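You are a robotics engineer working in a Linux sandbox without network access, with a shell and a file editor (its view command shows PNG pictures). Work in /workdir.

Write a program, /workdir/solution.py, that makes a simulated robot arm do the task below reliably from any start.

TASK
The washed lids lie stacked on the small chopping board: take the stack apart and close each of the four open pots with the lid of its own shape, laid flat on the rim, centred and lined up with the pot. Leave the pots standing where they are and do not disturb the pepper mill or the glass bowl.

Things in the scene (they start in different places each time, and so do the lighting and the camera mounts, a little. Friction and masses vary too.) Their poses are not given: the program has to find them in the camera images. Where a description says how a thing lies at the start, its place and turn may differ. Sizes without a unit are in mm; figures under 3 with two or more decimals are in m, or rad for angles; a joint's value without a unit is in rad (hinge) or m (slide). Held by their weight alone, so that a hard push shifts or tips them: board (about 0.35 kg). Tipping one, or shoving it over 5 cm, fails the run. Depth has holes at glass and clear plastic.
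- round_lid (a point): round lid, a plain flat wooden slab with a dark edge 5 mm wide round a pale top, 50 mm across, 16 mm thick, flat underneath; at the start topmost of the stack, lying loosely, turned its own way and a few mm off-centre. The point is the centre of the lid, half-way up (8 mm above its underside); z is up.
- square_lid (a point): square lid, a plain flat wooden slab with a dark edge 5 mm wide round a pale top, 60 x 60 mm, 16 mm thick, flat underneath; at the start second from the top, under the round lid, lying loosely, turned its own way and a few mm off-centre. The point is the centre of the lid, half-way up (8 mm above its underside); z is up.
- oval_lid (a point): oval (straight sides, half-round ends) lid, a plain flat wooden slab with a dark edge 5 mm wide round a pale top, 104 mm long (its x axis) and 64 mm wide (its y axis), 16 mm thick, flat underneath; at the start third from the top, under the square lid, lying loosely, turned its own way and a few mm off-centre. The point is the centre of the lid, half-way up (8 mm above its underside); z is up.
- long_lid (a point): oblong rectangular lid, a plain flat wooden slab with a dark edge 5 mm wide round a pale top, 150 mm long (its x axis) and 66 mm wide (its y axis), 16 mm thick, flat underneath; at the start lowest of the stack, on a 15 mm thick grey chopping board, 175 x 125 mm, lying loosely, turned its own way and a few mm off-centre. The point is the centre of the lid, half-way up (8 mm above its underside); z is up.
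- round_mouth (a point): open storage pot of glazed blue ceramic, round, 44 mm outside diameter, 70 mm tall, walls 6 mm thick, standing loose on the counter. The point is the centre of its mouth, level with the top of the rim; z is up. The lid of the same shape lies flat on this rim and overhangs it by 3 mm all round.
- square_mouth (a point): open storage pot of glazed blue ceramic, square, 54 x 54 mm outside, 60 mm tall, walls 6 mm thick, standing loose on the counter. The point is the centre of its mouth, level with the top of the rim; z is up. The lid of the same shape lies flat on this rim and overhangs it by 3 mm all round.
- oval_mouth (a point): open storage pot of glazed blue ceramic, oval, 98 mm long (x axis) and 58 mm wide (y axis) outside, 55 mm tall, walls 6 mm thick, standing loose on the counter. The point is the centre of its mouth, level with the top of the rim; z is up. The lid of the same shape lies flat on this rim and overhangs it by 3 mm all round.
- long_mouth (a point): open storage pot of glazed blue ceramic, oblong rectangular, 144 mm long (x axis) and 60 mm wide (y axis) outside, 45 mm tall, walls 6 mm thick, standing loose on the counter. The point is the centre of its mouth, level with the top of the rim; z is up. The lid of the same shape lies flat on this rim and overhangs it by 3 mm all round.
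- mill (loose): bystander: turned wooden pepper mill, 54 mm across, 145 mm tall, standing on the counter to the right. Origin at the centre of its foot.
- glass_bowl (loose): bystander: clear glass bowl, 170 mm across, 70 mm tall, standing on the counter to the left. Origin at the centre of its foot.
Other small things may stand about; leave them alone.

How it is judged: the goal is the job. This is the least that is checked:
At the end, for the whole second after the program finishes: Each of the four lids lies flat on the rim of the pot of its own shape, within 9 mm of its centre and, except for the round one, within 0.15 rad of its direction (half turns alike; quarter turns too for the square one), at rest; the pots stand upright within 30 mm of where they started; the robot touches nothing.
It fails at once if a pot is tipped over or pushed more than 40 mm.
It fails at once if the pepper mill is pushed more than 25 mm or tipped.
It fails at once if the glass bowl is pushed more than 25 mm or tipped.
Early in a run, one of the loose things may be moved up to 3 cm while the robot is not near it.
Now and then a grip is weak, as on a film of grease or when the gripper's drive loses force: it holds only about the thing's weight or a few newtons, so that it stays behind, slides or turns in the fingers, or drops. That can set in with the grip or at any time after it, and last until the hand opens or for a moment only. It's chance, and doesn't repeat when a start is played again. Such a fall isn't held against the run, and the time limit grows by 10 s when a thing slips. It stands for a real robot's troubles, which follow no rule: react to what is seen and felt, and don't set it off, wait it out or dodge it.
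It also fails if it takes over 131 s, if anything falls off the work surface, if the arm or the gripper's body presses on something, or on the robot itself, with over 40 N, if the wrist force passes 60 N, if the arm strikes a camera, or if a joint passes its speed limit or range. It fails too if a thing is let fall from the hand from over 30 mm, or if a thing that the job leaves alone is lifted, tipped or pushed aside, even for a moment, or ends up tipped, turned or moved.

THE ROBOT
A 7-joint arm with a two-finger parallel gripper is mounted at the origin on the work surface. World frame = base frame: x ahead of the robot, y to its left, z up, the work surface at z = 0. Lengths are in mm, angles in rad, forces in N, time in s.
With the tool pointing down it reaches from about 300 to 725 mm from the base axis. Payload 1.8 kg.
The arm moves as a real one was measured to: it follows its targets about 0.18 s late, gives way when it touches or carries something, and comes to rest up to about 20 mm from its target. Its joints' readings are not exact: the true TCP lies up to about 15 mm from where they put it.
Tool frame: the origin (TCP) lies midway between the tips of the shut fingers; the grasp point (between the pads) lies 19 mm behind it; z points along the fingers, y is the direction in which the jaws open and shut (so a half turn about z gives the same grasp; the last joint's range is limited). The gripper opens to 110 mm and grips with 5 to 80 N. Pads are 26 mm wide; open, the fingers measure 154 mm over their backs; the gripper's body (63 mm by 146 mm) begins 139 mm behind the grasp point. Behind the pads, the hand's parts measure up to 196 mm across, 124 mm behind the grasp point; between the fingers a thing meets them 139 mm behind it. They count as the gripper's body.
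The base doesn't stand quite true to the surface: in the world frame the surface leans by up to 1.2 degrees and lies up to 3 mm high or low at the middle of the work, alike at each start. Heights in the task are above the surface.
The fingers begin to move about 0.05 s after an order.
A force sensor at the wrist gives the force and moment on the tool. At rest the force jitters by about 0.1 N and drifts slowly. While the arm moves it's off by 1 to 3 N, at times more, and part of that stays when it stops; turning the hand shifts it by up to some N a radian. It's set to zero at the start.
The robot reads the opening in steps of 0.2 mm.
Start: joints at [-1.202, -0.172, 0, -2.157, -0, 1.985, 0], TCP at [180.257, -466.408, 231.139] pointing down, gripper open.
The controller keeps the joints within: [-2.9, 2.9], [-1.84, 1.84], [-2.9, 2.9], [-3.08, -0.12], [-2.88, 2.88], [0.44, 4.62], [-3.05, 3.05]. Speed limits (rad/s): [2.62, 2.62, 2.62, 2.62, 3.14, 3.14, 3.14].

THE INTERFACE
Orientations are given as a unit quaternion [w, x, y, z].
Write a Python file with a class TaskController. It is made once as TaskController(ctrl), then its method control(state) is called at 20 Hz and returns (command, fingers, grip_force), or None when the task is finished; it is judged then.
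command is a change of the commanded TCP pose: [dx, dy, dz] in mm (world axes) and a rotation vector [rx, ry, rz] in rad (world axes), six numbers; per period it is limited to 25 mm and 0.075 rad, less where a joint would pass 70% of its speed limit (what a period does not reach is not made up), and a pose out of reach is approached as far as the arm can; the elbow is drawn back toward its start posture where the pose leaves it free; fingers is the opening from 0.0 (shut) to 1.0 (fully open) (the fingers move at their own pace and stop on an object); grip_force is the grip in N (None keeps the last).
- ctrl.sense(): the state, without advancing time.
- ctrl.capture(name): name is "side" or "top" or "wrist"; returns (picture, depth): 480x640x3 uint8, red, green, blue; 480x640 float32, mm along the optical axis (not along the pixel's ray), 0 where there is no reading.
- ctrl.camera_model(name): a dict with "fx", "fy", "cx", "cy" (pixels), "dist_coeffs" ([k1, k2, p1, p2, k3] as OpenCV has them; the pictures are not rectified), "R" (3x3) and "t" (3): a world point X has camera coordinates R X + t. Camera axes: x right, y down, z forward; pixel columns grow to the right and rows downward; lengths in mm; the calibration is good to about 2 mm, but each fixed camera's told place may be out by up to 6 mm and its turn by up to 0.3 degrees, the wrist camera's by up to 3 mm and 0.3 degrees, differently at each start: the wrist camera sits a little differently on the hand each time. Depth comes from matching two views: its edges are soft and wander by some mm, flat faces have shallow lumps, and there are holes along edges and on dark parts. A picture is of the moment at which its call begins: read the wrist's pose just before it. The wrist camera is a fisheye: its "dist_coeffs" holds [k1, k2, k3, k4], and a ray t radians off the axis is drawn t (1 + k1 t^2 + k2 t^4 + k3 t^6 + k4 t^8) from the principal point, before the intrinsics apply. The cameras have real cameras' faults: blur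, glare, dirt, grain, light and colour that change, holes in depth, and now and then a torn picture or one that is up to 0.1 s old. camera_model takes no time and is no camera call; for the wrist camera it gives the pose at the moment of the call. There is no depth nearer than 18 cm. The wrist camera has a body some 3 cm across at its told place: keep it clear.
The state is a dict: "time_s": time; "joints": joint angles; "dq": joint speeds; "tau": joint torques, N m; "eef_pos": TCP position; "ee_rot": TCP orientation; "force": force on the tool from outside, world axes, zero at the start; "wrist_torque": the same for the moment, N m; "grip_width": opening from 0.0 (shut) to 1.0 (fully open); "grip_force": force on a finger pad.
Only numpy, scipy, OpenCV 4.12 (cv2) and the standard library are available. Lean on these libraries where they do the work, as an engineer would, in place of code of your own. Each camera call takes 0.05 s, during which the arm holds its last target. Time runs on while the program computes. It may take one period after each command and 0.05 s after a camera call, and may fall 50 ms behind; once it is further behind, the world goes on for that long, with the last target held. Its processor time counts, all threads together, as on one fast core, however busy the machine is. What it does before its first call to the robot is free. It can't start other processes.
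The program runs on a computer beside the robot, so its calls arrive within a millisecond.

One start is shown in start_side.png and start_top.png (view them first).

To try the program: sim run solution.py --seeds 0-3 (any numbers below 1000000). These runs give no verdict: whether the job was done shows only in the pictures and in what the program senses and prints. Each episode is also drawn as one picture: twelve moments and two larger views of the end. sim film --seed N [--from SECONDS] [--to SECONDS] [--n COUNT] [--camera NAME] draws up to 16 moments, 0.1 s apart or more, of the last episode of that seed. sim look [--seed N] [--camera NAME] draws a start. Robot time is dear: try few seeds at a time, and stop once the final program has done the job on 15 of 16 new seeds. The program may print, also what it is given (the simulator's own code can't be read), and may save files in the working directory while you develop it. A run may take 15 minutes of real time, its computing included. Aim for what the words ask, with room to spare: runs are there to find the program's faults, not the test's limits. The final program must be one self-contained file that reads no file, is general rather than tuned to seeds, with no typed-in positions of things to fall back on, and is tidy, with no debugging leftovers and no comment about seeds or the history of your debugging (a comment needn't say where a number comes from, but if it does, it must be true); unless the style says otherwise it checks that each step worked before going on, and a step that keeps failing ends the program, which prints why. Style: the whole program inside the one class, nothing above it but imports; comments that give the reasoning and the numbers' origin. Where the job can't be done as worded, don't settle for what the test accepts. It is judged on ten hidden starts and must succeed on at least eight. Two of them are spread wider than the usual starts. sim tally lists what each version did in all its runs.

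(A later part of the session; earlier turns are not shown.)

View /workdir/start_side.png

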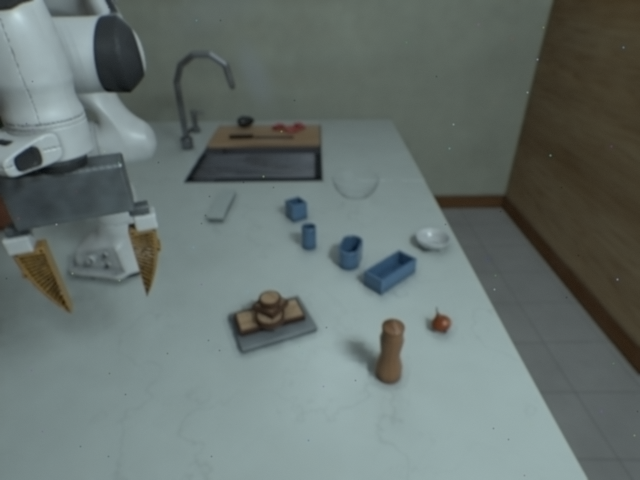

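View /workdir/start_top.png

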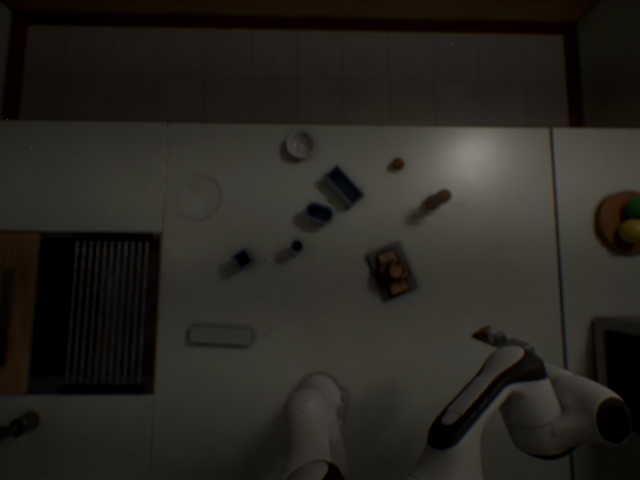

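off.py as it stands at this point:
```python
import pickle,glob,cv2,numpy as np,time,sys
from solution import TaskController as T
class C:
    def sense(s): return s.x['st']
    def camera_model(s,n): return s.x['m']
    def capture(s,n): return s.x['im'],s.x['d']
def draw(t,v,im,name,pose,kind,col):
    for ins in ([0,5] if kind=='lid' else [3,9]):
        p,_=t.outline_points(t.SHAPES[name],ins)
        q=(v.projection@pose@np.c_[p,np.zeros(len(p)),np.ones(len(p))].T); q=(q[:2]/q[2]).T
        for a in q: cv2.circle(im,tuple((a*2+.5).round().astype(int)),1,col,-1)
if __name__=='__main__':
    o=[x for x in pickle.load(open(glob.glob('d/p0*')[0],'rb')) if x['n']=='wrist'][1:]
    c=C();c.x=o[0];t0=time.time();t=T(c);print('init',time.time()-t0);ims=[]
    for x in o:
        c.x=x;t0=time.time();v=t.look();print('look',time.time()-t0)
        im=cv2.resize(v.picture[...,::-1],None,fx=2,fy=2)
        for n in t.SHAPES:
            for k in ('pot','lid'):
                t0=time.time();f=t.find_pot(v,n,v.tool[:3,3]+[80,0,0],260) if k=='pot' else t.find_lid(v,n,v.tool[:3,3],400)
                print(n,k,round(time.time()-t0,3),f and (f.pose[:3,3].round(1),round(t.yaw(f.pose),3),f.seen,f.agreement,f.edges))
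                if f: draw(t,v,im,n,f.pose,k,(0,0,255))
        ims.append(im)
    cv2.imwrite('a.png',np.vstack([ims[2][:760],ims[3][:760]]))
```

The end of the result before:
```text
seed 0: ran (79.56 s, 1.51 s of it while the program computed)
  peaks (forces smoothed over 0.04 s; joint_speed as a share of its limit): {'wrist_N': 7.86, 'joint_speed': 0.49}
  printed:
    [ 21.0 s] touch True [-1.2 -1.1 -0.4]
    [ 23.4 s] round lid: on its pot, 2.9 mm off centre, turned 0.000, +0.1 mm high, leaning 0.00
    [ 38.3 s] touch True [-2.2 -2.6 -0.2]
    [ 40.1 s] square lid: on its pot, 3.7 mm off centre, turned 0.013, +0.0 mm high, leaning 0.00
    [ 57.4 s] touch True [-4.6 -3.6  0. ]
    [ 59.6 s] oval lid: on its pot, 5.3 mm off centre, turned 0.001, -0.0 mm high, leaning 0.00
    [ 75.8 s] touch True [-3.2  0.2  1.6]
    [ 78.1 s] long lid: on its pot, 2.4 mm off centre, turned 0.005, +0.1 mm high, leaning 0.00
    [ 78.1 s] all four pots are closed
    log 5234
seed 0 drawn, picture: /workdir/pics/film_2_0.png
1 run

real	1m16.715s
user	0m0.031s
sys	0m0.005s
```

View /workdir/pics/film_2_0.png

```bash
cd /workdir; cat > an.py <<'E'
import pickle,cv2,numpy as np,sys
from off import *
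from scipy.spatial.transform import Rotation as Ro
np.set_printoptions(suppress=True,linewidth=200)
def load(n):
    D=pickle.load(open('d/r%s.pk'%n,'rb'))
    for x in D['views']: x['d']=x['d'].astype('f4')/20
    c=C();c.x=D['views'][0];return D,c,T(c)
if __name__=='__main__':
  D,c,t=load(sys.argv[1])
  a,b=(float(sys.argv[3]),float(sys.argv[4])) if len(sys.argv)>3 else (0,999)
  if sys.argv[2]=='t':
    for st,ref,r,ph in D['log']:
        if a<=st['time_s']<=b:
            t.state=st;e=t.difference(t.tool(),ref)
            print('%.2f'%st['time_s'],ref[:3,3].round(1),e[:3].round(1),(e[3:]*1000).round(),st['force'].round(1),round(st['grip_width']*110,1),round(st['grip_force'],1),ph)
  else:
    ims=[]
    for i,x in enumerate(D['views']):
        if x['n']!='wrist' or not a<=x['st']['time_s']<=b: continue
        c.x=x;v=t.look();im=cv2.resize(v.picture[...,::-1],None,fx=2,fy=2)
        for k,n,f,_ in x['f']:
            print(i,'%.1f'%x['st']['time_s'],k,n,f and (f['pose'][:3,3].round(1).tolist(),'yaw %.3f h %.1f tilt %.3f seen %.2f agr %.2f edge %.2f'%(t.yaw(f['pose']),t.local(v.counter,f['pose'][:3,3])[2],t.tilt(f['pose'],v.counter),f['seen'],f['agreement'],f.get('edges',-1))))
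            if f: draw(t,v,im,n,f['pose'],k,(0,0,255))
        if sys.argv[2]=='d':
            h=cv2.applyColorMap(np.clip(np.nan_to_num(v.height)*255/160,0,255).astype('u1'),cv2.COLORMAP_TURBO);h[v.depth==0]=0
        im=cv2.resize(im[40:1060,300:1400],None,fx=.36,fy=.36,interpolation=cv2.INTER_AREA);cv2.putText(im,'%d %.1f'%(i,x['st']['time_s']),(5,20),0,.6,(0,255,255),2);ims.append(im)
        if sys.argv[2]=='d': ims.append(cv2.resize(h[20:530,150:700],im.shape[1::-1]))
    while len(ims)%4: ims.append(ims[0]*0)
    cv2.imwrite('a.png',np.vstack([np.hstack(ims[k:k+4]) for k in range(0,len(ims),4)]))
E
python3 an.py 5234 v; python3 an.py 5234 t 41 60 | awk 'NR%2'
```

View /workdir/a.png

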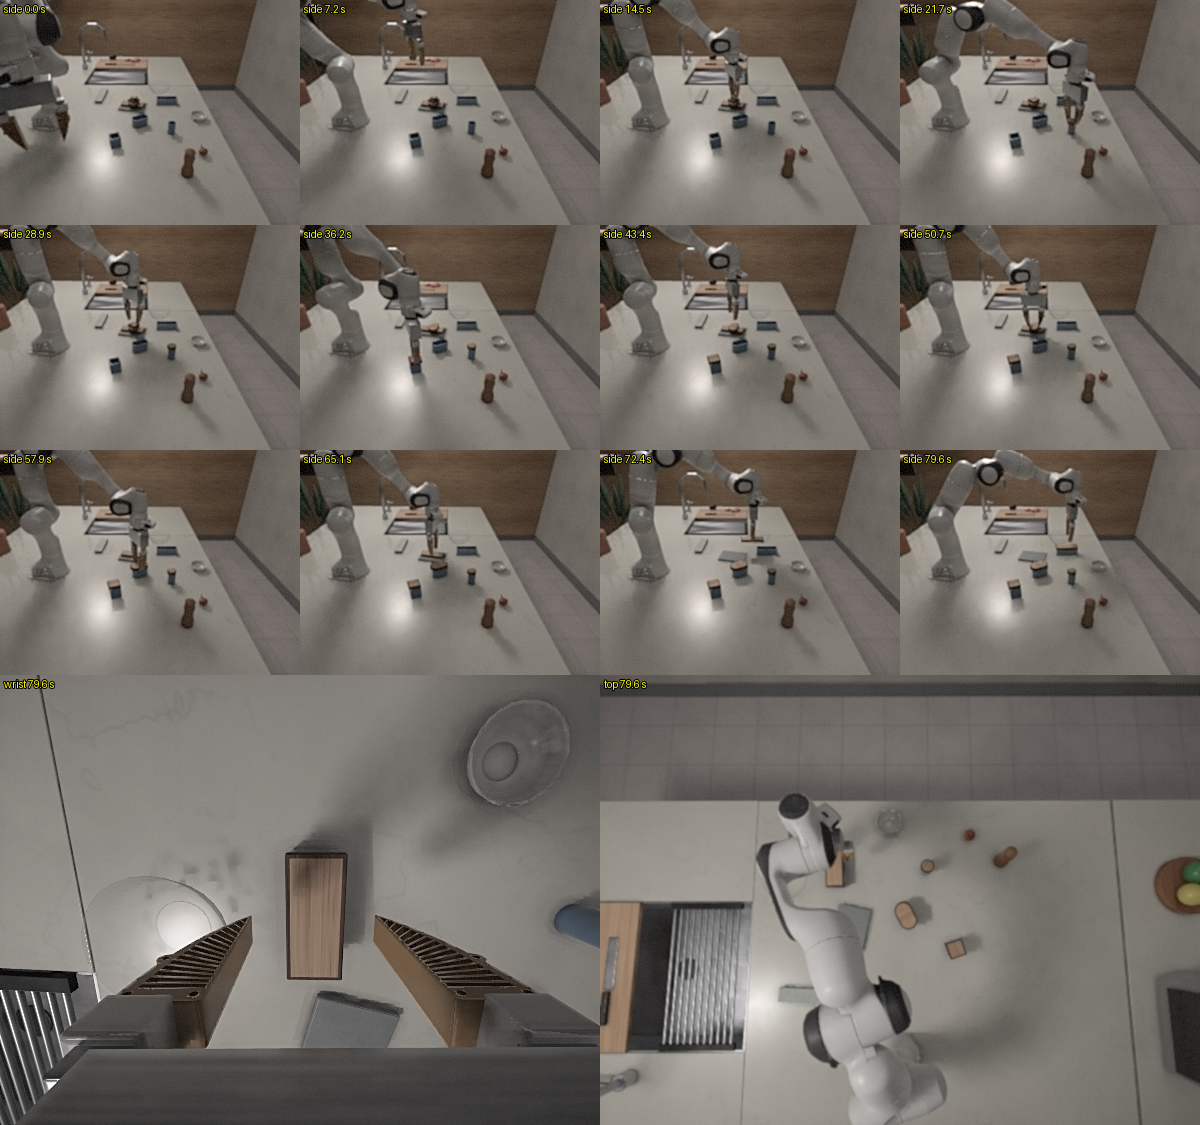

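```text
0 2.5 pot round ([660.9, -126.1, 75.1], 'yaw -0.000 h 70.0 tilt 0.000 seen 0.92 agr 0.87 edge 0.55')
0 2.5 pot square ([367.2, -223.0, 68.3], 'yaw 0.327 h 60.0 tilt 0.000 seen 0.95 agr 0.81 edge 0.60')
0 2.5 pot oval ([488.1, -48.1, 57.9], 'yaw 0.471 h 55.0 tilt 0.000 seen 0.94 agr 0.91 edge 0.59')
0 2.5 pot long None
0 2.5 lid round None
1 4.7 pot round ([668.5, -124.0, 81.7], 'yaw 0.000 h 70.0 tilt 0.000 seen 0.93 agr 0.72 edge 0.56')
1 4.7 pot square ([374.3, -221.5, 71.5], 'yaw 0.339 h 60.0 tilt 0.000 seen 0.79 agr 0.89 edge 0.50')
1 4.7 pot oval ([495.6, -46.6, 63.0], 'yaw 0.457 h 55.0 tilt 0.000 seen 0.92 agr 0.84 edge 0.55')
1 4.7 pot long ([675.0, 214.0, 47.8], 'yaw 0.025 h 45.0 tilt 0.000 seen 0.66 agr 0.95 edge 0.50')
1 4.7 lid round ([451.5, 166.3, 81.1], 'yaw 0.000 h 79.1 tilt 0.000 seen 0.97 agr 0.94 edge 0.60')
2 7.0 pot round None
2 7.0 pot square None
2 7.0 pot oval None
2 7.0 pot long ([680.3, 219.1, 54.8], 'yaw 0.040 h 44.9 tilt 0.000 seen 0.55 agr 0.70 edge 0.49')
2 7.0 lid round ([457.5, 170.5, 85.9], 'yaw 0.000 h 79.0 tilt 0.000 seen 1.00 agr 0.99 edge 0.72')
3 9.5 lid round ([455.7, 172.7, 83.2], 'yaw 0.000 h 79.0 tilt 0.000 seen 0.98 agr 0.98 edge 0.73')
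4 11.9 lid round ([454.7, 175.0, 83.1], 'yaw 0.000 h 79.0 tilt 0.000 seen 0.94 agr 0.99 edge 0.73')
5 17.7 pot round ([668.1, -122.8, 76.8], 'yaw 0.000 h 70.0 tilt 0.000 seen 0.79 agr 0.94 edge 0.55')
5 17.7 lid round ([612.1, -149.2, 124.4], 'yaw -0.000 h 117.0 tilt 0.020 seen 0.68 agr 0.90 edge 0.73')
6 23.4 lid round ([666.4, -124.7, 93.3], 'yaw 0.000 h 86.0 tilt 0.000 seen 0.78 agr 0.98 edge 0.74')
7 26.4 lid square ([454.6, 171.7, 67.1], 'yaw 0.757 h 63.0 tilt 0.000 seen 0.95 agr 0.94 edge 0.75')
8 28.8 lid square ([453.9, 173.6, 67.0], 'yaw 0.769 h 63.0 tilt 0.000 seen 0.94 agr 0.98 edge 0.75')
9 34.9 pot square ([370.0, -218.0, 66.2], 'yaw 0.339 h 60.0 tilt 0.000 seen 0.87 agr 0.91 edge 0.62')
9 34.9 lid square ([310.0, -245.9, 111.0], 'yaw 0.329 h 104.1 tilt 0.027 seen 0.73 agr 0.93 edge 0.76')
10 40.1 lid square ([366.7, -219.3, 83.0], 'yaw 0.327 h 76.0 tilt 0.000 seen 0.86 agr 0.97 edge 0.76')
11 43.3 lid oval ([453.0, 170.8, 51.1], 'yaw 1.421 h 47.0 tilt 0.000 seen 0.93 agr 0.97 edge 0.75')
12 46.8 lid oval ([454.5, 172.3, 51.1], 'yaw 1.428 h 47.1 tilt 0.000 seen 0.91 agr 0.96 edge 0.77')
13 53.8 pot oval ([494.7, -41.3, 60.3], 'yaw 0.471 h 55.0 tilt 0.000 seen 0.83 agr 0.97 edge 0.54')
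13 53.8 lid oval ([412.3, -91.0, 125.1], 'yaw 0.471 h 119.1 tilt 0.014 seen 0.65 agr 0.94 edge 0.76')
14 59.6 lid oval ([489.6, -42.7, 76.6], 'yaw 0.472 h 70.9 tilt 0.000 seen 0.81 agr 0.95 edge 0.76')
15 62.1 lid long ([448.5, 168.4, 35.2], 'yaw 2.891 h 31.1 tilt 0.000 seen 0.96 agr 0.96 edge 0.75')
16 65.6 lid long ([446.5, 172.0, 34.8], 'yaw 2.896 h 31.1 tilt 0.000 seen 0.95 agr 0.98 edge 0.71')
17 72.2 pot long ([677.7, 222.3, 51.2], 'yaw 0.045 h 45.0 tilt 0.000 seen 0.60 agr 0.97 edge 0.55')
17 72.2 lid long ([575.0, 209.2, 127.9], 'yaw 0.030 h 123.3 tilt 0.019 seen 0.60 agr 0.94 edge 0.74')
18 78.1 lid long ([676.5, 220.4, 65.8], 'yaw 0.040 h 61.0 tilt 0.000 seen 0.79 agr 0.97 edge 0.75')
41.02 [420.5   5.  127.8] [-10.9 -68.4  -1.4] [12. 20. 14.] [-0.  -0.6 -0.6] 110.0 0.0 locate/travel/move
41.12 [427.9  40.9 126.4] [-11.1 -62.4   0.3] [ 3. 12. 11.] [-1.2  0.9  0.5] 110.0 0.0 locate/travel/move
41.22 [434.7  74.5 125. ] [-13.6 -56.6   1.3] [-6.  1.  8.] [-0.8  0.4  0.9] 110.0 0.0 locate/travel/move
41.32 [440.9 104.6 123.8] [-18.  -51.9   2.9] [-16. -10.   5.] [ 0.1  1.6 -0.6] 110.0 0.0 locate/travel/move
41.42 [446.1 130.1 122.7] [-21.  -46.5   5.5] [-22. -21.   1.] [-0.2 -0.  -1.3] 110.0 0.0 locate/travel/move
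41.52 [450.2 150.1 121.9] [-20.7 -37.8   7.8] [-19. -26.  -3.] [-1.3  0.2  0.2] 110.0 0.0 locate/travel/move
41.62 [453.  163.8 121.4] [-17.2 -25.1   8.6] [ -7. -25.  -6.] [-0.9 -0.   0.1] 110.0 0.0 locate/travel/move
41.72 [454.4 170.8 121.1] [-10.9 -10.7   7.2] [  3. -20.  -8.] [-0.6  0.2  0.2] 110.0 0.0 locate/travel/move
41.82 [454.6 171.7 121.1] [-3.2  3.5  3.7] [ 11. -12.  -7.] [-1.2  0.4 -0.2] 110.0 0.0 locate/settle
41.92 [454.6 171.7 121.1] [ 3.2 12.6 -1. ] [16. -3. -5.] [-0.4 -0.3  0.4] 110.0 0.0 locate/settle
42.02 [454.6 171.7 121.1] [ 7.3 15.3 -5.4] [19.  6. -4.] [ 0.1  0.6 -0.6] 110.0 0.0 locate/settle
42.12 [454.6 171.7 121.1] [ 9.5 13.1 -8.1] [18. 10. -6.] [-0.1 -0.1 -0.3] 110.0 0.0 locate/settle
42.22 [454.6 171.7 121.1] [10.9  9.4 -8.3] [15. 10. -9.] [0.1 0.  0.8] 110.0 0.0 locate/settle
42.32 [454.6 171.7 121.1] [11.8  7.2 -8.1] [ 13.   9. -10.] [-0.4 -0.7 -0. ] 110.0 0.0 locate/settle
42.42 [454.6 171.7 121.1] [11.8  6.  -7. ] [11.  8. -9.] [-0.7 -0.4 -0.3] 110.0 0.0 locate/settle
42.52 [454.6 171.7 121.1] [10.8  5.4 -4.6] [ 9.  8. -7.] [-0.5 -0.4  0.2] 110.0 0.0 locate/settle
42.62 [454.6 171.7 121.1] [ 8.9  4.6 -1.8] [ 6.  6. -5.] [-0.2 -0.1  0.4] 110.0 0.0 locate/settle
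42.72 [454.6 171.7 121.1] [6.2 3.5 0.7] [ 3.  3. -4.] [-0.5 -0.3  0.4] 110.0 0.0 locate/settle
42.82 [454.6 171.7 121.1] [3.2 2.1 2.3] [-0.  0. -2.] [ 0.1  0.2 -0. ] 110.0 0.0 locate/settle
42.92 [454.6 171.7 121.1] [0.3 0.5 3. ] [-3. -1. -1.] [-0.9 -0.3  0.1] 110.0 0.0 locate/settle
43.02 [454.6 171.7 121.1] [-2.  -0.9  2.9] [-5. -1. -1.] [-0.9 -0.2  0.4] 110.0 0.0 locate/settle
43.12 [454.6 171.7 121.1] [-3.6 -1.9  2.3] [-6.  1. -1.] [-0.9 -0.3  0.3] 110.0 0.0 locate/settle
43.22 [454.6 171.7 121.1] [-4.3 -2.6  1.6] [-6.  3. -1.] [-0.6 -0.3  0.2] 110.0 0.0 locate/settle
43.54 [454.5 171.7 121. ] [-4.4 -3.   1.7] [ -4.   3. -16.] [-0.6 -0.2  0. ] 110.0 0.0 pick/travel/move
43.64 [454.5 171.7 120.7] [-4.3 -3.   2. ] [ -4.   3. -59.] [-0.5 -0.2  0.3] 91.3 0.0 pick/travel/move
43.74 [454.4 171.6 120.2] [-4.2 -3.   2.6] [  -4.    2. -122.] [-0.8 -0.3  0.3] 86.6 0.0 pick/travel/move
43.84 [454.2 171.6 119.7] [-4.1 -2.5  3.2] [  -4.    1. -183.] [-1.1 -0.4  0.4] 86.1 0.0 pick/travel/move
43.94 [454.  171.5 119. ] [-4.2 -1.7  4.1] [  -2.    2. -230.] [-0.9 -0.1  0.4] 86.1 0.0 pick/travel/move
44.04 [453.8 171.4 118.2] [-3.7 -1.3  5. ] [   1.    2. -261.] [-0.7 -0.7  0.7] 86.1 0.0 pick/travel/move
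44.14 [453.6 171.4 117.4] [-2.7 -1.   5.5] [   6.    0. -275.] [-0.7  0.5  0.9] 86.1 0.0 pick/travel/move
44.24 [453.4 171.3 116.6] [-1.6 -0.9  5.3] [  10.   -1. -271.] [ 0.6 -0.5  0.2] 86.1 0.0 pick/travel/move
44.34 [453.2 171.2 115.9] [-0.7 -0.9  4.2] [  12.   -0. -251.] [-1.7 -0.7 -0.5] 86.1 0.0 pick/travel/move
44.44 [453.  171.1 115.2] [-0.1 -0.8  2.6] [  13.    1. -215.] [-1.3  1.4 -0.1] 86.1 0.0 pick/travel/move
44.54 [452.9 171.1 114.7] [ 0.1 -0.6  1. ] [  12.    2. -168.] [-0.1 -1.1  0. ] 86.1 0.0 pick/travel/move
44.64 [452.8 171.1 114.3] [ 0.2 -0.3 -0.4] [  10.    3. -111.] [ 0.1 -1.8 -0.1] 86.1 0.0 pick/travel/move
44.74 [452.8 171.  114.1] [ 0.1  0.  -1.3] [  7.   3. -49.] [-0.7 -1.2 -0.7] 86.1 0.0 pick/travel/move
44.84 [452.7 171.  112.9] [-0.1  0.3 -0.5] [ 4.  3. 13.] [-0.7 -0.5 -0.3] 86.1 0.0 pick/travel/move
44.94 [452.7 171.  104. ] [-0.1  0.5  8.4] [ 1.  2. 47.] [-0.3 -0.8 -0.2] 86.1 0.0 pick/travel/move
45.04 [452.7 171.   89.6] [ 0.1  0.5 22.4] [-1.  0. 57.] [-0.2 -0.9  0.9] 86.1 0.0 pick/travel/move
45.14 [452.7 171.   75.2] [ 0.7  0.6 33.1] [-0. -4. 59.] [-1.1 -1.1  1.8] 86.1 0.0 pick/travel/move
45.24 [452.7 171.   66.3] [ 1.1  0.3 32.2] [ 1. -7. 60.] [-1.1 -1.5  1.6] 86.1 0.0 pick/travel/move
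45.34 [452.7 171.   65.1] [ 0.9 -0.8 18.5] [ 2. -6. 55.] [-0.1 -0.4  0.3] 86.1 0.0 pick/settle
45.44 [452.7 171.   65.1] [-0.3 -1.9  2.7] [ 1. -1. 42.] [-0.9 -1.5 -1.2] 86.1 0.0 pick/settle
45.54 [452.7 171.   65.1] [-1.6 -2.2 -8.8] [-0.  7. 28.] [-0.5 -1.9 -1.4] 86.1 0.0 pick/settle
45.64 [452.7 171.   65.1] [ -2.5  -1.9 -14.3] [-1. 11. 16.] [-0.4 -0.5 -1. ] 86.1 0.0 pick/settle
45.74 [452.7 171.   65.1] [ -2.7  -1.1 -14.7] [-2. 11.  7.] [-0.6 -0.8  0.1] 86.1 0.0 pick/settle
45.84 [452.7 171.   65.1] [ -2.    0.1 -13.7] [-1.  9.  1.] [-0.6 -1.   0. ] 86.1 0.0 pick/settle
45.94 [452.7 171.   65.1] [ -0.4   1.3 -11.3] [ 1.  4. -3.] [-0.4 -0.8 -0.7] 86.1 0.0 pick/settle
46.04 [452.7 171.   65.1] [ 1.8  2.1 -7.8] [ 3. -3. -4.] [-0.  -1.1 -0.3] 86.1 0.0 pick/settle
46.14 [452.7 171.   65.1] [ 3.9  2.5 -4.1] [  5. -11.  -4.] [-0.4 -0.5  0.2] 86.1 0.0 pick/settle
46.24 [452.7 171.   65.1] [ 5.3  2.6 -0.9] [  7. -16.  -5.] [-0.4 -1.1  0.5] 86.1 0.0 pick/settle
46.34 [452.7 171.   65.1] [4.9 2.1 1.2] [  6. -16.  -5.] [-0.8 -0.8 -0.4] 86.1 0.0 pick/settle
46.44 [452.7 171.   65.1] [3.7 1.5 2.1] [  4. -13.  -5.] [-0.2 -0.5 -0.1] 86.1 0.0 pick/settle
46.54 [452.7 171.   65.1] [2.2 0.8 2.2] [ 3. -9. -6.] [-0.6 -0.5  0.2] 86.1 0.0 pick/settle
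46.64 [452.7 171.   65.1] [0.9 0.4 1.8] [ 1. -5. -5.] [-0.3 -0.9  0.2] 86.1 0.0 pick/settle
46.74 [452.7 171.   65.1] [-0.   0.   1.6] [-0. -3. -5.] [-0.8 -1.   0.2] 86.1 0.0 pick/settle
46.84 [453.1 171.4  65.1] [-0.9 -0.5  1.4] [-0. -2. -7.] [-0.4 -0.6  0.2] 86.1 0.0 pick/move
47.11 [454.3 172.5  65.1] [-2.3 -1.7  1.4] [ -0.  -3. -12.] [-0.6 -1.   0.2] 86.1 0.0 pick/move
47.21 [454.3 172.5  65.1] [-2.4 -1.6  1.4] [ -0.  -3. -12.] [-0.5 -0.9  0. ] 86.1 0.0 pick/settle
47.31 [454.3 172.5  65.1] [-2.6 -1.2  1.4] [ -1.  -3. -11.] [-0.2 -0.7  0.1] 86.1 0.0 pick/settle
47.41 [454.3 172.5  65.1] [-2.6 -0.8  1.6] [ -1.  -3. -10.] [-0.4 -0.8  0.4] 86.1 0.0 pick/settle
47.51 [454.3 172.5  65.1] [-2.4 -0.5  1.8] [-1. -3. -9.] [-0.5 -1.1  0.2] 86.1 0.0 pick/settle
47.61 [454.3 172.5  65.1] [-2.1 -0.4  2.2] [-1. -4. -9.] [-0.7 -0.8 -0. ] 86.1 0.0 pick/settle
47.71 [454.3 172.5  65.1] [-1.8 -0.4  2.5] [-1. -4. -9.] [-0.7 -0.8  0.1] 86.1 0.0 pick/settle
47.81 [454.3 172.5  65.1] [-1.4 -0.4  2.8] [-1. -4. -9.] [-0.3 -1.1  0.3] 86.1 0.0 pick/settle
47.91 [454.3 172.5  65.1] [-1.1 -0.4  2.7] [-1. -4. -9.] [-0.3 -0.8  0.1] 86.1 0.0 pick/settle
48.01 [454.3 172.5  65.1] [-0.9 -0.4  2.2] [-1. -3. -8.] [-0.6 -0.7  0.2] 86.1 0.0 pick/settle
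48.11 [454.3 172.5  65.1] [-0.6 -0.4  1.4] [-1. -2. -6.] [-0.2 -1.  -0.1] 86.1 0.0 pick/settle
48.21 [454.3 172.5  65.1] [-0.4 -0.4  0.6] [-2. -1. -4.] [-0.3 -1.1  0.2] 86.1 0.0 pick/settle
48.31 [454.3 172.5  65.1] [-0.2 -0.5 -0.1] [-2.  1. -2.] [-0.4 -1.   0.2] 86.1 0.0 pick/settle
48.41 [454.3 172.4  61.1] [-0.  -0.5  3.3] [-2.  1. -0.] [-0.3 -0.7  0.1] 86.1 0.0 pick/touch_down
48.51 [454.4 172.4  57.2] [-0.1 -0.5  6.9] [-3.  2.  1.] [-0.6 -1.1  0.6] 86.1 0.0 pick/touch_down
48.61 [454.4 172.3  53.3] [-0.8 -0.6  9.5] [-3.  5.  1.] [-0.3 -1.5  0.6] 86.1 0.0 pick/touch_down
48.71 [454.5 172.2  49.4] [-2.2 -1.1 10.8] [-5. 10.  1.] [-0.4 -1.4  0.5] 86.1 0.0 pick/touch_down
48.81 [454.6 172.2  45.4] [-3.3 -1.4 11.2] [-7. 14.  1.] [-1. -1. -0.] 86.1 0.0 pick/touch_down
48.91 [454.6 172.1  41.5] [-2.6 -1.  10.9] [-6. 14.  1.] [-0.4 -1.4  0.1] 86.1 0.0 pick/touch_down
49.01 [454.6 172.   39.6] [-0.9 -0.2  7.9] [-4. 12.  0.] [ 0.  -1.4  0.6] 86.1 0.0 pick/touch_down
49.11 [454.6 172.   39.6] [1.  0.6 2.8] [-2.  9.  0.] [ 0.1 -1.2  0.1] 86.1 0.0 pick/touch_down
49.21 [454.6 172.   39.6] [ 2.2  1.  -1.7] [-1.  8.  1.] [-0.5 -0.3  0. ] 86.1 0.0 pick/touch_down
49.31 [454.6 172.   39.6] [ 2.8  1.2 -4.1] [-1.  7.  1.] [-0.3 -0.6  0.3] 86.1 0.0 pick/settle
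49.41 [454.6 172.   39.6] [ 3.2  1.3 -4.5] [-1.  5.  2.] [-0.4 -1.1  0.4] 86.1 0.0 pick/settle
49.51 [454.6 172.   39.6] [ 3.6  1.4 -4.4] [-0.  4.  2.] [-0.4 -1.1  0.2] 86.1 0.0 pick/settle
49.61 [454.6 172.   39.6] [ 3.7  1.5 -4.4] [-1.  4.  3.] [-0.3 -0.8  0.3] 86.1 0.0 pick/settle
49.71 [454.6 172.   39.6] [ 3.6  1.5 -4.4] [-1.  4.  3.] [-0.4 -0.9  0.1] 86.1 0.0 pick/settle
49.81 [454.6 172.   39.6] [ 3.4  1.4 -4.5] [-1.  4.  3.] [-0.2 -1.   0.1] 86.1 0.0 pick/settle
49.91 [454.6 172.   39.6] [ 2.8  1.2 -4.3] [-1.  4.  3.] [-0.2 -0.8 -0.2] 86.1 0.0 pick/settle
50.01 [454.6 172.   39.6] [ 2.2  0.8 -3.4] [-1.  3.  3.] [-0.2 -0.7  0. ] 86.1 0.0 pick/settle
50.11 [454.6 172.   39.6] [ 1.7  0.5 -2.1] [-0.  1.  3.] [-0.2 -0.8  0.1] 86.1 0.0 pick/set_fingers
50.21 [454.6 172.   39.6] [ 1.1  0.2 -0.8] [ 0. -1.  3.] [ 1.6 -0.   0.1] 61.5 30.0 pick/set_fingers
50.31 [454.6 172.   39.6] [ 0.5 -0.1 -0.4] [ 0. -2.  3.] [-0.5 -1.1 -0.8] 61.5 25.0 pick/set_fingers
50.41 [454.6 172.   43.2] [-0.3 -0.4 -4.3] [-0. -1.  3.] [-0.3 -1.  -0.6] 61.5 25.0 pick/move
50.51 [454.6 172.   52.1] [ -0.5  -0.4 -13.2] [-0. -1.  3.] [-0.6 -0.7 -1. ] 61.5 25.0 pick/move
50.61 [454.6 172.   60.9] [  0.3  -0.2 -20.8] [ 1. -3.  3.] [-1.  -0.4 -1.1] 61.5 25.0 pick/move
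50.71 [454.6 172.   64.6] [  2.1   0.5 -20. ] [  3. -10.   4.] [-0.3 -0.3 -1. ] 61.5 25.0 pick/move
50.81 [454.6 172.   69.3] [  2.1   0.3 -17.2] [  3. -13.   3.] [-0.7 -0.3 -0.6] 61.5 25.0 place/travel/move
50.91 [454.6 172.   81.6] [  1.   -0.3 -21. ] [  2. -14.   3.] [-1.2 -1.  -0.5] 61.5 25.0 place/travel/move
51.01 [454.6 172.   96.9] [ -0.7  -1.3 -27.6] [  0. -13.   3.] [-0.3 -0.6 -1.3] 61.5 25.0 place/travel/move
51.11 [454.6 172.  109.2] [ -2.1  -2.3 -29. ] [-3. -8.  2.] [-1.3 -1.2 -1.9] 61.5 25.0 place/travel/move
51.21 [454.6 172.  113.9] [ -2.1  -2.8 -19.5] [-6. -4.  2.] [ 0.2 -1.5 -0.9] 61.5 25.0 place/travel/move
51.31 [453.8 167.6 113.9] [ 0.   1.7 -4.2] [-8. -5. 17.] [ 0.  -1.4  1.1] 61.5 25.0 place/travel/move
51.41 [451.5 154.6 113.9] [ 4.1 14.8  7.7] [-7. -8. 64.] [-0.5 -0.3  0.6] 61.5 25.0 place/travel/move
51.51 [447.8 134.  113.9] [ 8.5 33.2 12.9] [ -6.  -9. 135.] [-0.5  0.3 -0.2] 61.5 25.0 place/travel/move
51.61 [443.  107.1 113.9] [13.7 52.5 13.2] [ -6.  -4. 207.] [-0.3  1.4 -0.4] 61.5 25.0 place/travel/move
51.71 [437.3  75.7 113.9] [17.9 67.5  9.6] [ -5.   5. 258.] [-0.1  1.1  0.4] 61.5 25.0 place/travel/move
51.81 [431.3  42.1 113.9] [19.1 74.4  4.4] [ -2.  20. 284.] [ 0.6  0.1 -0.8] 61.5 25.0 place/travel/move
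51.91 [425.2   8.5 113.9] [17.5 73.3  0.1] [  5.  32. 283.] [-0.8  1.  -2. ] 61.5 25.0 place/travel/move
52.01 [419.6 -22.9 113.9] [14.6 65.2 -1.9] [ 14.  35. 258.] [ 0.7 -1.4 -0.8] 61.5 25.0 place/travel/move
52.11 [414.8 -49.8 113.9] [10.6 51.  -1.8] [ 16.  28. 216.] [-0.1 -0.6 -1.2] 61.5 25.0 place/travel/move
52.21 [411.1 -70.4 113.9] [ 5.1 34.2 -0.4] [ 15.  16. 159.] [-1.1 -1.2 -0.7] 61.5 25.0 place/travel/move
52.31 [408.7 -83.4 113.9] [-1.2 17.3  1.3] [12.  4. 93.] [-1.5 -3.2 -0.6] 61.5 25.0 place/travel/move
52.41 [407.9 -87.9 113.9] [-6.7  1.4  2.5] [ 9. -5. 21.] [-1.2 -3.   0.1] 61.5 25.0 place/travel/move
52.51 [407.9 -87.9 113.9] [-9.7 -9.2  2.8] [  7. -11. -35.] [-1.6 -2.6 -0.6] 61.5 25.0 place/settle
52.61 [407.9 -87.9 113.9] [ -9.7 -11.3   2.7] [  6. -15. -58.] [-0.5 -1.4 -0.9] 61.5 25.0 place/settle
52.71 [407.9 -87.9 113.9] [-8.5 -8.7  3. ] [  3. -16. -58.] [-0.3 -0.4 -0.8] 61.5 25.0 place/settle
52.81 [407.9 -87.9 113.9] [-7.2 -4.8  3.3] [ -1. -16. -47.] [-0.6 -0.3 -0.5] 61.5 25.0 place/settle
52.91 [407.9 -87.9 113.9] [-6.3 -1.3  3.1] [ -4. -16. -37.] [-0.6 -0.6 -0.4] 61.5 25.0 place/settle
53.01 [407.9 -87.9 113.9] [-5.8  1.2  1.9] [ -7. -14. -29.] [-0.8 -0.  -0.5] 61.5 25.0 place/settle
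53.11 [407.9 -87.9 113.9] [-5.5  2.5  0.3] [ -9. -10. -24.] [-1.2 -0.1 -0.5] 61.5 25.0 place/settle
53.21 [407.9 -87.9 113.9] [-4.5  2.7 -1. ] [-10.  -7. -23.] [-0.4 -0.4 -0.5] 61.5 25.0 place/settle
53.31 [407.9 -87.9 113.9] [-2.6  2.1 -1.6] [-11.  -5. -19.] [-0.9 -0.4 -0.7] 61.5 25.0 place/settle
53.41 [407.9 -87.9 113.9] [-0.2  1.3 -1.7] [-12.  -4. -12.] [-0.9 -0.1 -0.4] 61.5 25.0 place/settle
53.51 [407.9 -87.9 113.9] [ 1.8  0.2 -1.6] [-12.  -3.  -6.] [-0.6 -0.4 -1. ] 61.5 25.0 place/settle
53.61 [407.9 -87.9 113.9] [ 3.1 -1.2 -1.4] [-13.  -3.  -0.] [-0.6 -0.4 -0.9] 61.5 25.0 place/settle
53.71 [407.9 -87.9 113.9] [ 3.7 -2.3 -1.2] [-11.  -4.   3.] [-0.8 -0.3 -0.9] 61.5 25.0 place/settle
53.81 [409.  -87.3 113.9] [ 2.7 -3.4 -1.1] [-8. -4.  4.] [-0.9 -0.4 -0.8] 61.5 25.0 place/move
54.02 [417.3 -82.7 113.9] [-5.7 -7.7 -1.1] [-5. -4.  3.] [-0.9 -0.5 -0.7] 61.5 25.0 place/move
54.12 [432.3 -74.4 113.9] [-20.1 -14.9  -0.9] [-4. -3.  2.] [-1.1 -1.4 -0.7] 61.5 25.0 place/move
54.23 [451.  -64.1 113.9] [-35.  -21.5   0.3] [-3. -4.  4.] [-1.6 -0.8 -0.8] 61.5 25.0 place/move
54.33 [469.7 -53.7 113.9] [-44.  -25.7   2.5] [-1. -7. 10.] [-1.8 -1.  -1. ] 61.5 25.0 place/move
54.42 [484.6 -45.4 113.9] [-43.1 -25.5   4.8] [ -0. -12.  20.] [-1.1 -0.6 -0.8] 61.5 25.0 place/move
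54.52 [493.  -40.9 113.9] [-31.3 -19.5   6. ] [ -0. -14.  23.] [-1.4 -0.  -0.9] 61.5 25.0 place/move
54.62 [494.  -40.3 112.9] [-12.2  -8.5   6. ] [ -0. -13.  23.] [ 0.1 -1.1  0.2] 61.5 25.0 place/move
54.73 [494.  -40.3 105.3] [ 3.8  1.4 10. ] [-0. -6. 21.] [-0.5  0.9 -0.2] 61.5 25.0 place/move
54.83 [494.  -40.3  93. ] [13.   6.8 16.7] [ 0.  2. 16.] [ 1.1  0.2 -0.3] 61.5 25.0 place/move
54.92 [494.  -40.3  80.7] [13.8  7.7 21.2] [ 1. 15. 11.] [ 0.4 -0.9 -0.9] 61.5 25.0 place/move
55.02 [494.  -40.3  73.1] [10.8  7.4 19.9] [ 1. 29.  7.] [-1.3  0.  -0.5] 61.5 25.0 place/move
55.12 [494.  -40.3  72. ] [ 9.7  6.5 11.3] [ 2. 30.  4.] [ 0.1 -0.8 -0.7] 61.5 25.0 place/settle
55.23 [494.  -40.3  72. ] [7.8 4.7 1.6] [ 2. 27.  0.] [-0.3 -0.7 -1.3] 61.5 25.0 place/settle
55.33 [494.  -40.3  72. ] [ 4.7  2.6 -5.3] [ 2. 23. -4.] [-1.3 -1.3 -0.6] 61.5 25.0 place/settle
55.42 [494.  -40.3  72. ] [ 4.2  1.2 -7.7] [ 2. 15. -7.] [-0.5 -0.4  0. ] 61.5 25.0 place/settle
55.52 [494.  -40.3  72. ] [ 3.8  0.4 -7.8] [ 2. 10. -9.] [-0.7 -0.4  0.1] 61.5 25.0 place/settle
55.62 [494.  -40.3  72. ] [ 2.7 -0.1 -7.4] [  2.   7. -10.] [-0.7 -0.7 -0.8] 61.5 25.0 place/settle
55.73 [494.  -40.3  72. ] [ 1.1 -0.2 -6.2] [  2.   5. -11.] [-0.5 -0.7 -1.1] 61.5 25.0 place/settle
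55.83 [494.  -40.3  72. ] [ 0.1 -0.1 -4.2] [  2.   2. -11.] [-0.6 -0.  -1. ] 61.5 25.0 place/settle
55.92 [494.  -40.3  72. ] [-0.2 -0.1 -1.9] [  2.  -2. -11.] [-0.8 -0.5 -1. ] 61.5 25.0 place/settle
56.02 [494.  -40.3  72. ] [-0.1 -0.   0. ] [  2.  -6. -11.] [-0.4 -0.5 -0.4] 61.5 25.0 place/settle
56.12 [494.  -40.3  72. ] [ 0.1 -0.   1.3] [  2.  -8. -11.] [-0.8 -0.3 -0.7] 61.5 25.0 place/settle
56.23 [494.  -40.3  72. ] [ 0.3 -0.1  1.7] [  2.  -9. -11.] [-0.8 -0.7 -0.5] 61.5 25.0 place/settle
56.33 [494.  -40.3  72. ] [ 0.2 -0.   1.6] [  2.  -9. -11.] [-0.7 -0.5 -1. ] 61.5 25.0 place/settle
56.42 [494.  -40.3  72. ] [ 0.2 -0.   1.6] [  2.  -8. -11.] [-0.6 -0.4 -0.8] 61.5 25.0 place/settle
56.52 [494.  -40.3  72. ] [ 0.2 -0.1  1.6] [  2.  -8. -11.] [-0.7 -0.6 -0.9] 61.5 25.0 place/settle
56.62 [494.  -40.3  71.4] [ 0.2 -0.   2.3] [  2.  -8. -11.] [-0.7 -0.4 -0.9] 61.5 25.0 place/touch_down
56.73 [494.  -40.3  70. ] [0.1 0.  3.7] [  2.  -8. -11.] [-0.8 -0.5 -0.8] 61.5 25.0 place/touch_down
56.83 [494.1 -40.3  68.6] [-0.   0.1  5. ] [  2.  -8. -10.] [-0.7 -0.8 -0.5] 61.5 25.0 place/touch_down
56.92 [494.1 -40.4  67.2] [-0.6  0.1  6. ] [ 2. -7. -8.] [-0.5 -0.3 -0.8] 61.5 25.0 place/touch_down
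57.02 [494.1 -40.4  65.8] [-1.5  0.3  6.6] [ 2. -5. -5.] [-0.9 -0.1 -0.4] 61.5 25.0 place/touch_down
57.12 [494.1 -40.4  64.4] [-2.4  0.5  6.7] [ 2. -3. -4.] [-1.  -0.2 -0.5] 61.5 25.0 place/touch_down
57.23 [494.1 -40.5  63. ] [-3.5  0.7  6. ] [ 3.  2. -2.] [-0.3 -0.3 -0.8] 61.5 25.0 place/touch_down
57.33 [494.1 -40.5  61.6] [-4.9  1.   4.8] [ 3.  7. -1.] [-0.6 -0.8 -0.5] 61.5 25.0 place/touch_down
57.42 [494.1 -40.5  60.9] [-5.8  1.1  3. ] [ 3. 11. -1.] [-4.2 -0.1 12.4] 61.5 25.0 place/release/set_fingers
57.52 [494.1 -40.5  60.9] [-4.7  1.2  3.1] [ 3.  8. -1.] [-0.3 -0.4  0.5] 68.7 0.0 place/release/set_fingers
57.62 [494.1 -40.5  60.9] [-4.1  1.1  2. ] [ 3.  7. -0.] [-0.9 -0.6 -0.1] 74.2 0.0 place/release/set_fingers
57.73 [494.1 -40.5  60.9] [-4.   1.2  0.5] [ 3.  7. -0.] [-0.8 -0.4 -0.1] 74.9 0.0 place/release/set_fingers
57.83 [494.1 -40.5  62.1] [-4.2  1.1 -1.6] [ 3.  8. -0.] [-0.8 -0.4  0.3] 74.9 0.0 place/release/move
57.92 [494.  -40.3  70.2] [ -4.2   0.9 -10. ] [ 3.  9. -0.] [-0.7 -0.2  0.1] 74.9 0.0 place/release/move
58.02 [493.9 -40.   81.7] [ -3.9   0.7 -21.4] [ 3.  8. -0.] [-0.8 -0.3  0.1] 74.9 0.0 place/release/move
58.12 [493.9 -39.8  89.8] [ -1.9   0.5 -28.1] [3. 5. 0.] [-0.8  0.  -0.4] 74.9 0.0 place/release/move
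58.23 [493.9 -39.8  91.9] [  2.6   0.4 -24.7] [ 2. -4.  1.] [-0.6 -0.4 -0.5] 74.9 0.0 locate/travel/move
58.33 [493.9 -39.8  98.4] [  5.6   0.3 -22. ] [ 2. -9.  1.] [-0.3  0.1  0.7] 84.1 0.0 locate/travel/move
58.42 [493.9 -39.8 104.9] [  6.7   0.3 -18.4] [  1. -12.   1.] [-0.7 -0.3  0.6] 106.3 0.0 locate/travel/move
58.52 [494.  -39.8 106.8] [ 5.7  0.2 -9.9] [ -0. -10.   1.] [-1.5 -0.8  0.2] 109.5 0.0 locate/travel/move
58.62 [494.7 -39.6 113.6] [ 3.5  0.1 -6.9] [ -7. -11.   1.] [-1.3  0.   1.1] 110.0 0.0 locate/travel/move
58.73 [495.7 -39.5 123.2] [ 0.9 -0.1 -9.3] [-17. -13.   1.] [-1.4 -0.2  0.4] 110.0 0.0 locate/travel/move
58.83 [496.4 -39.4 129.9] [ -1.7  -0.3 -10.4] [-23. -10.   4.] [-0.6 -0.1  0.5] 110.0 0.0 locate/travel/move
58.92 [496.5 -39.4 130.9] [-2.7 -1.2 -5.2] [-24.  -4.   7.] [-0.5  0.3  0.2] 110.0 0.0 locate/settle
59.02 [496.5 -39.4 130.9] [-2.1 -2.6  0.8] [-23.  -0.   8.] [-1.1 -0.3  1.1] 110.0 0.0 locate/settle
59.12 [496.5 -39.4 130.9] [-0.7 -3.2  4.5] [-19.  -0.   7.] [-0.2 -0.6  0.7] 110.0 0.0 locate/settle
59.23 [496.5 -39.4 130.9] [-0.1 -2.9  5.5] [-13.  -1.   6.] [-0.5 -0.4  0.3] 110.0 0.0 locate/settle
59.33 [496.5 -39.4 130.9] [-0.2 -2.1  5.5] [-8. -1.  4.] [-0.5 -0.4  0.2] 110.0 0.0 locate/settle
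59.42 [496.5 -39.4 130.9] [-0.2 -1.2  5.5] [-4. -1.  2.] [-0.7 -0.5 -0. ] 110.0 0.0 locate/settle
59.52 [496.5 -39.4 130.9] [-0.1 -0.5  5.4] [-1. -2.  1.] [-0.8 -0.5  0.1] 110.0 0.0 locate/settle
59.62 [496.3 -38.2 130.8] [ 0.1 -1.2  5.4] [ 0. -1.  0.] [-0.6 -0.3  0.3] 110.0 0.0 locate/travel/move
59.87 [494.3 -29.  130.1] [  1.3 -10.1   4.1] [ 2.  2. -0.] [-0.4 -0.2  0.2] 110.0 0.0 locate/travel/move
59.97 [490.7 -11.3 128.9] [  4.7 -27.5   4.7] [ 2.  4. -1.] [-0.7 -1.1  0.2] 110.0 0.0 locate/travel/move
```

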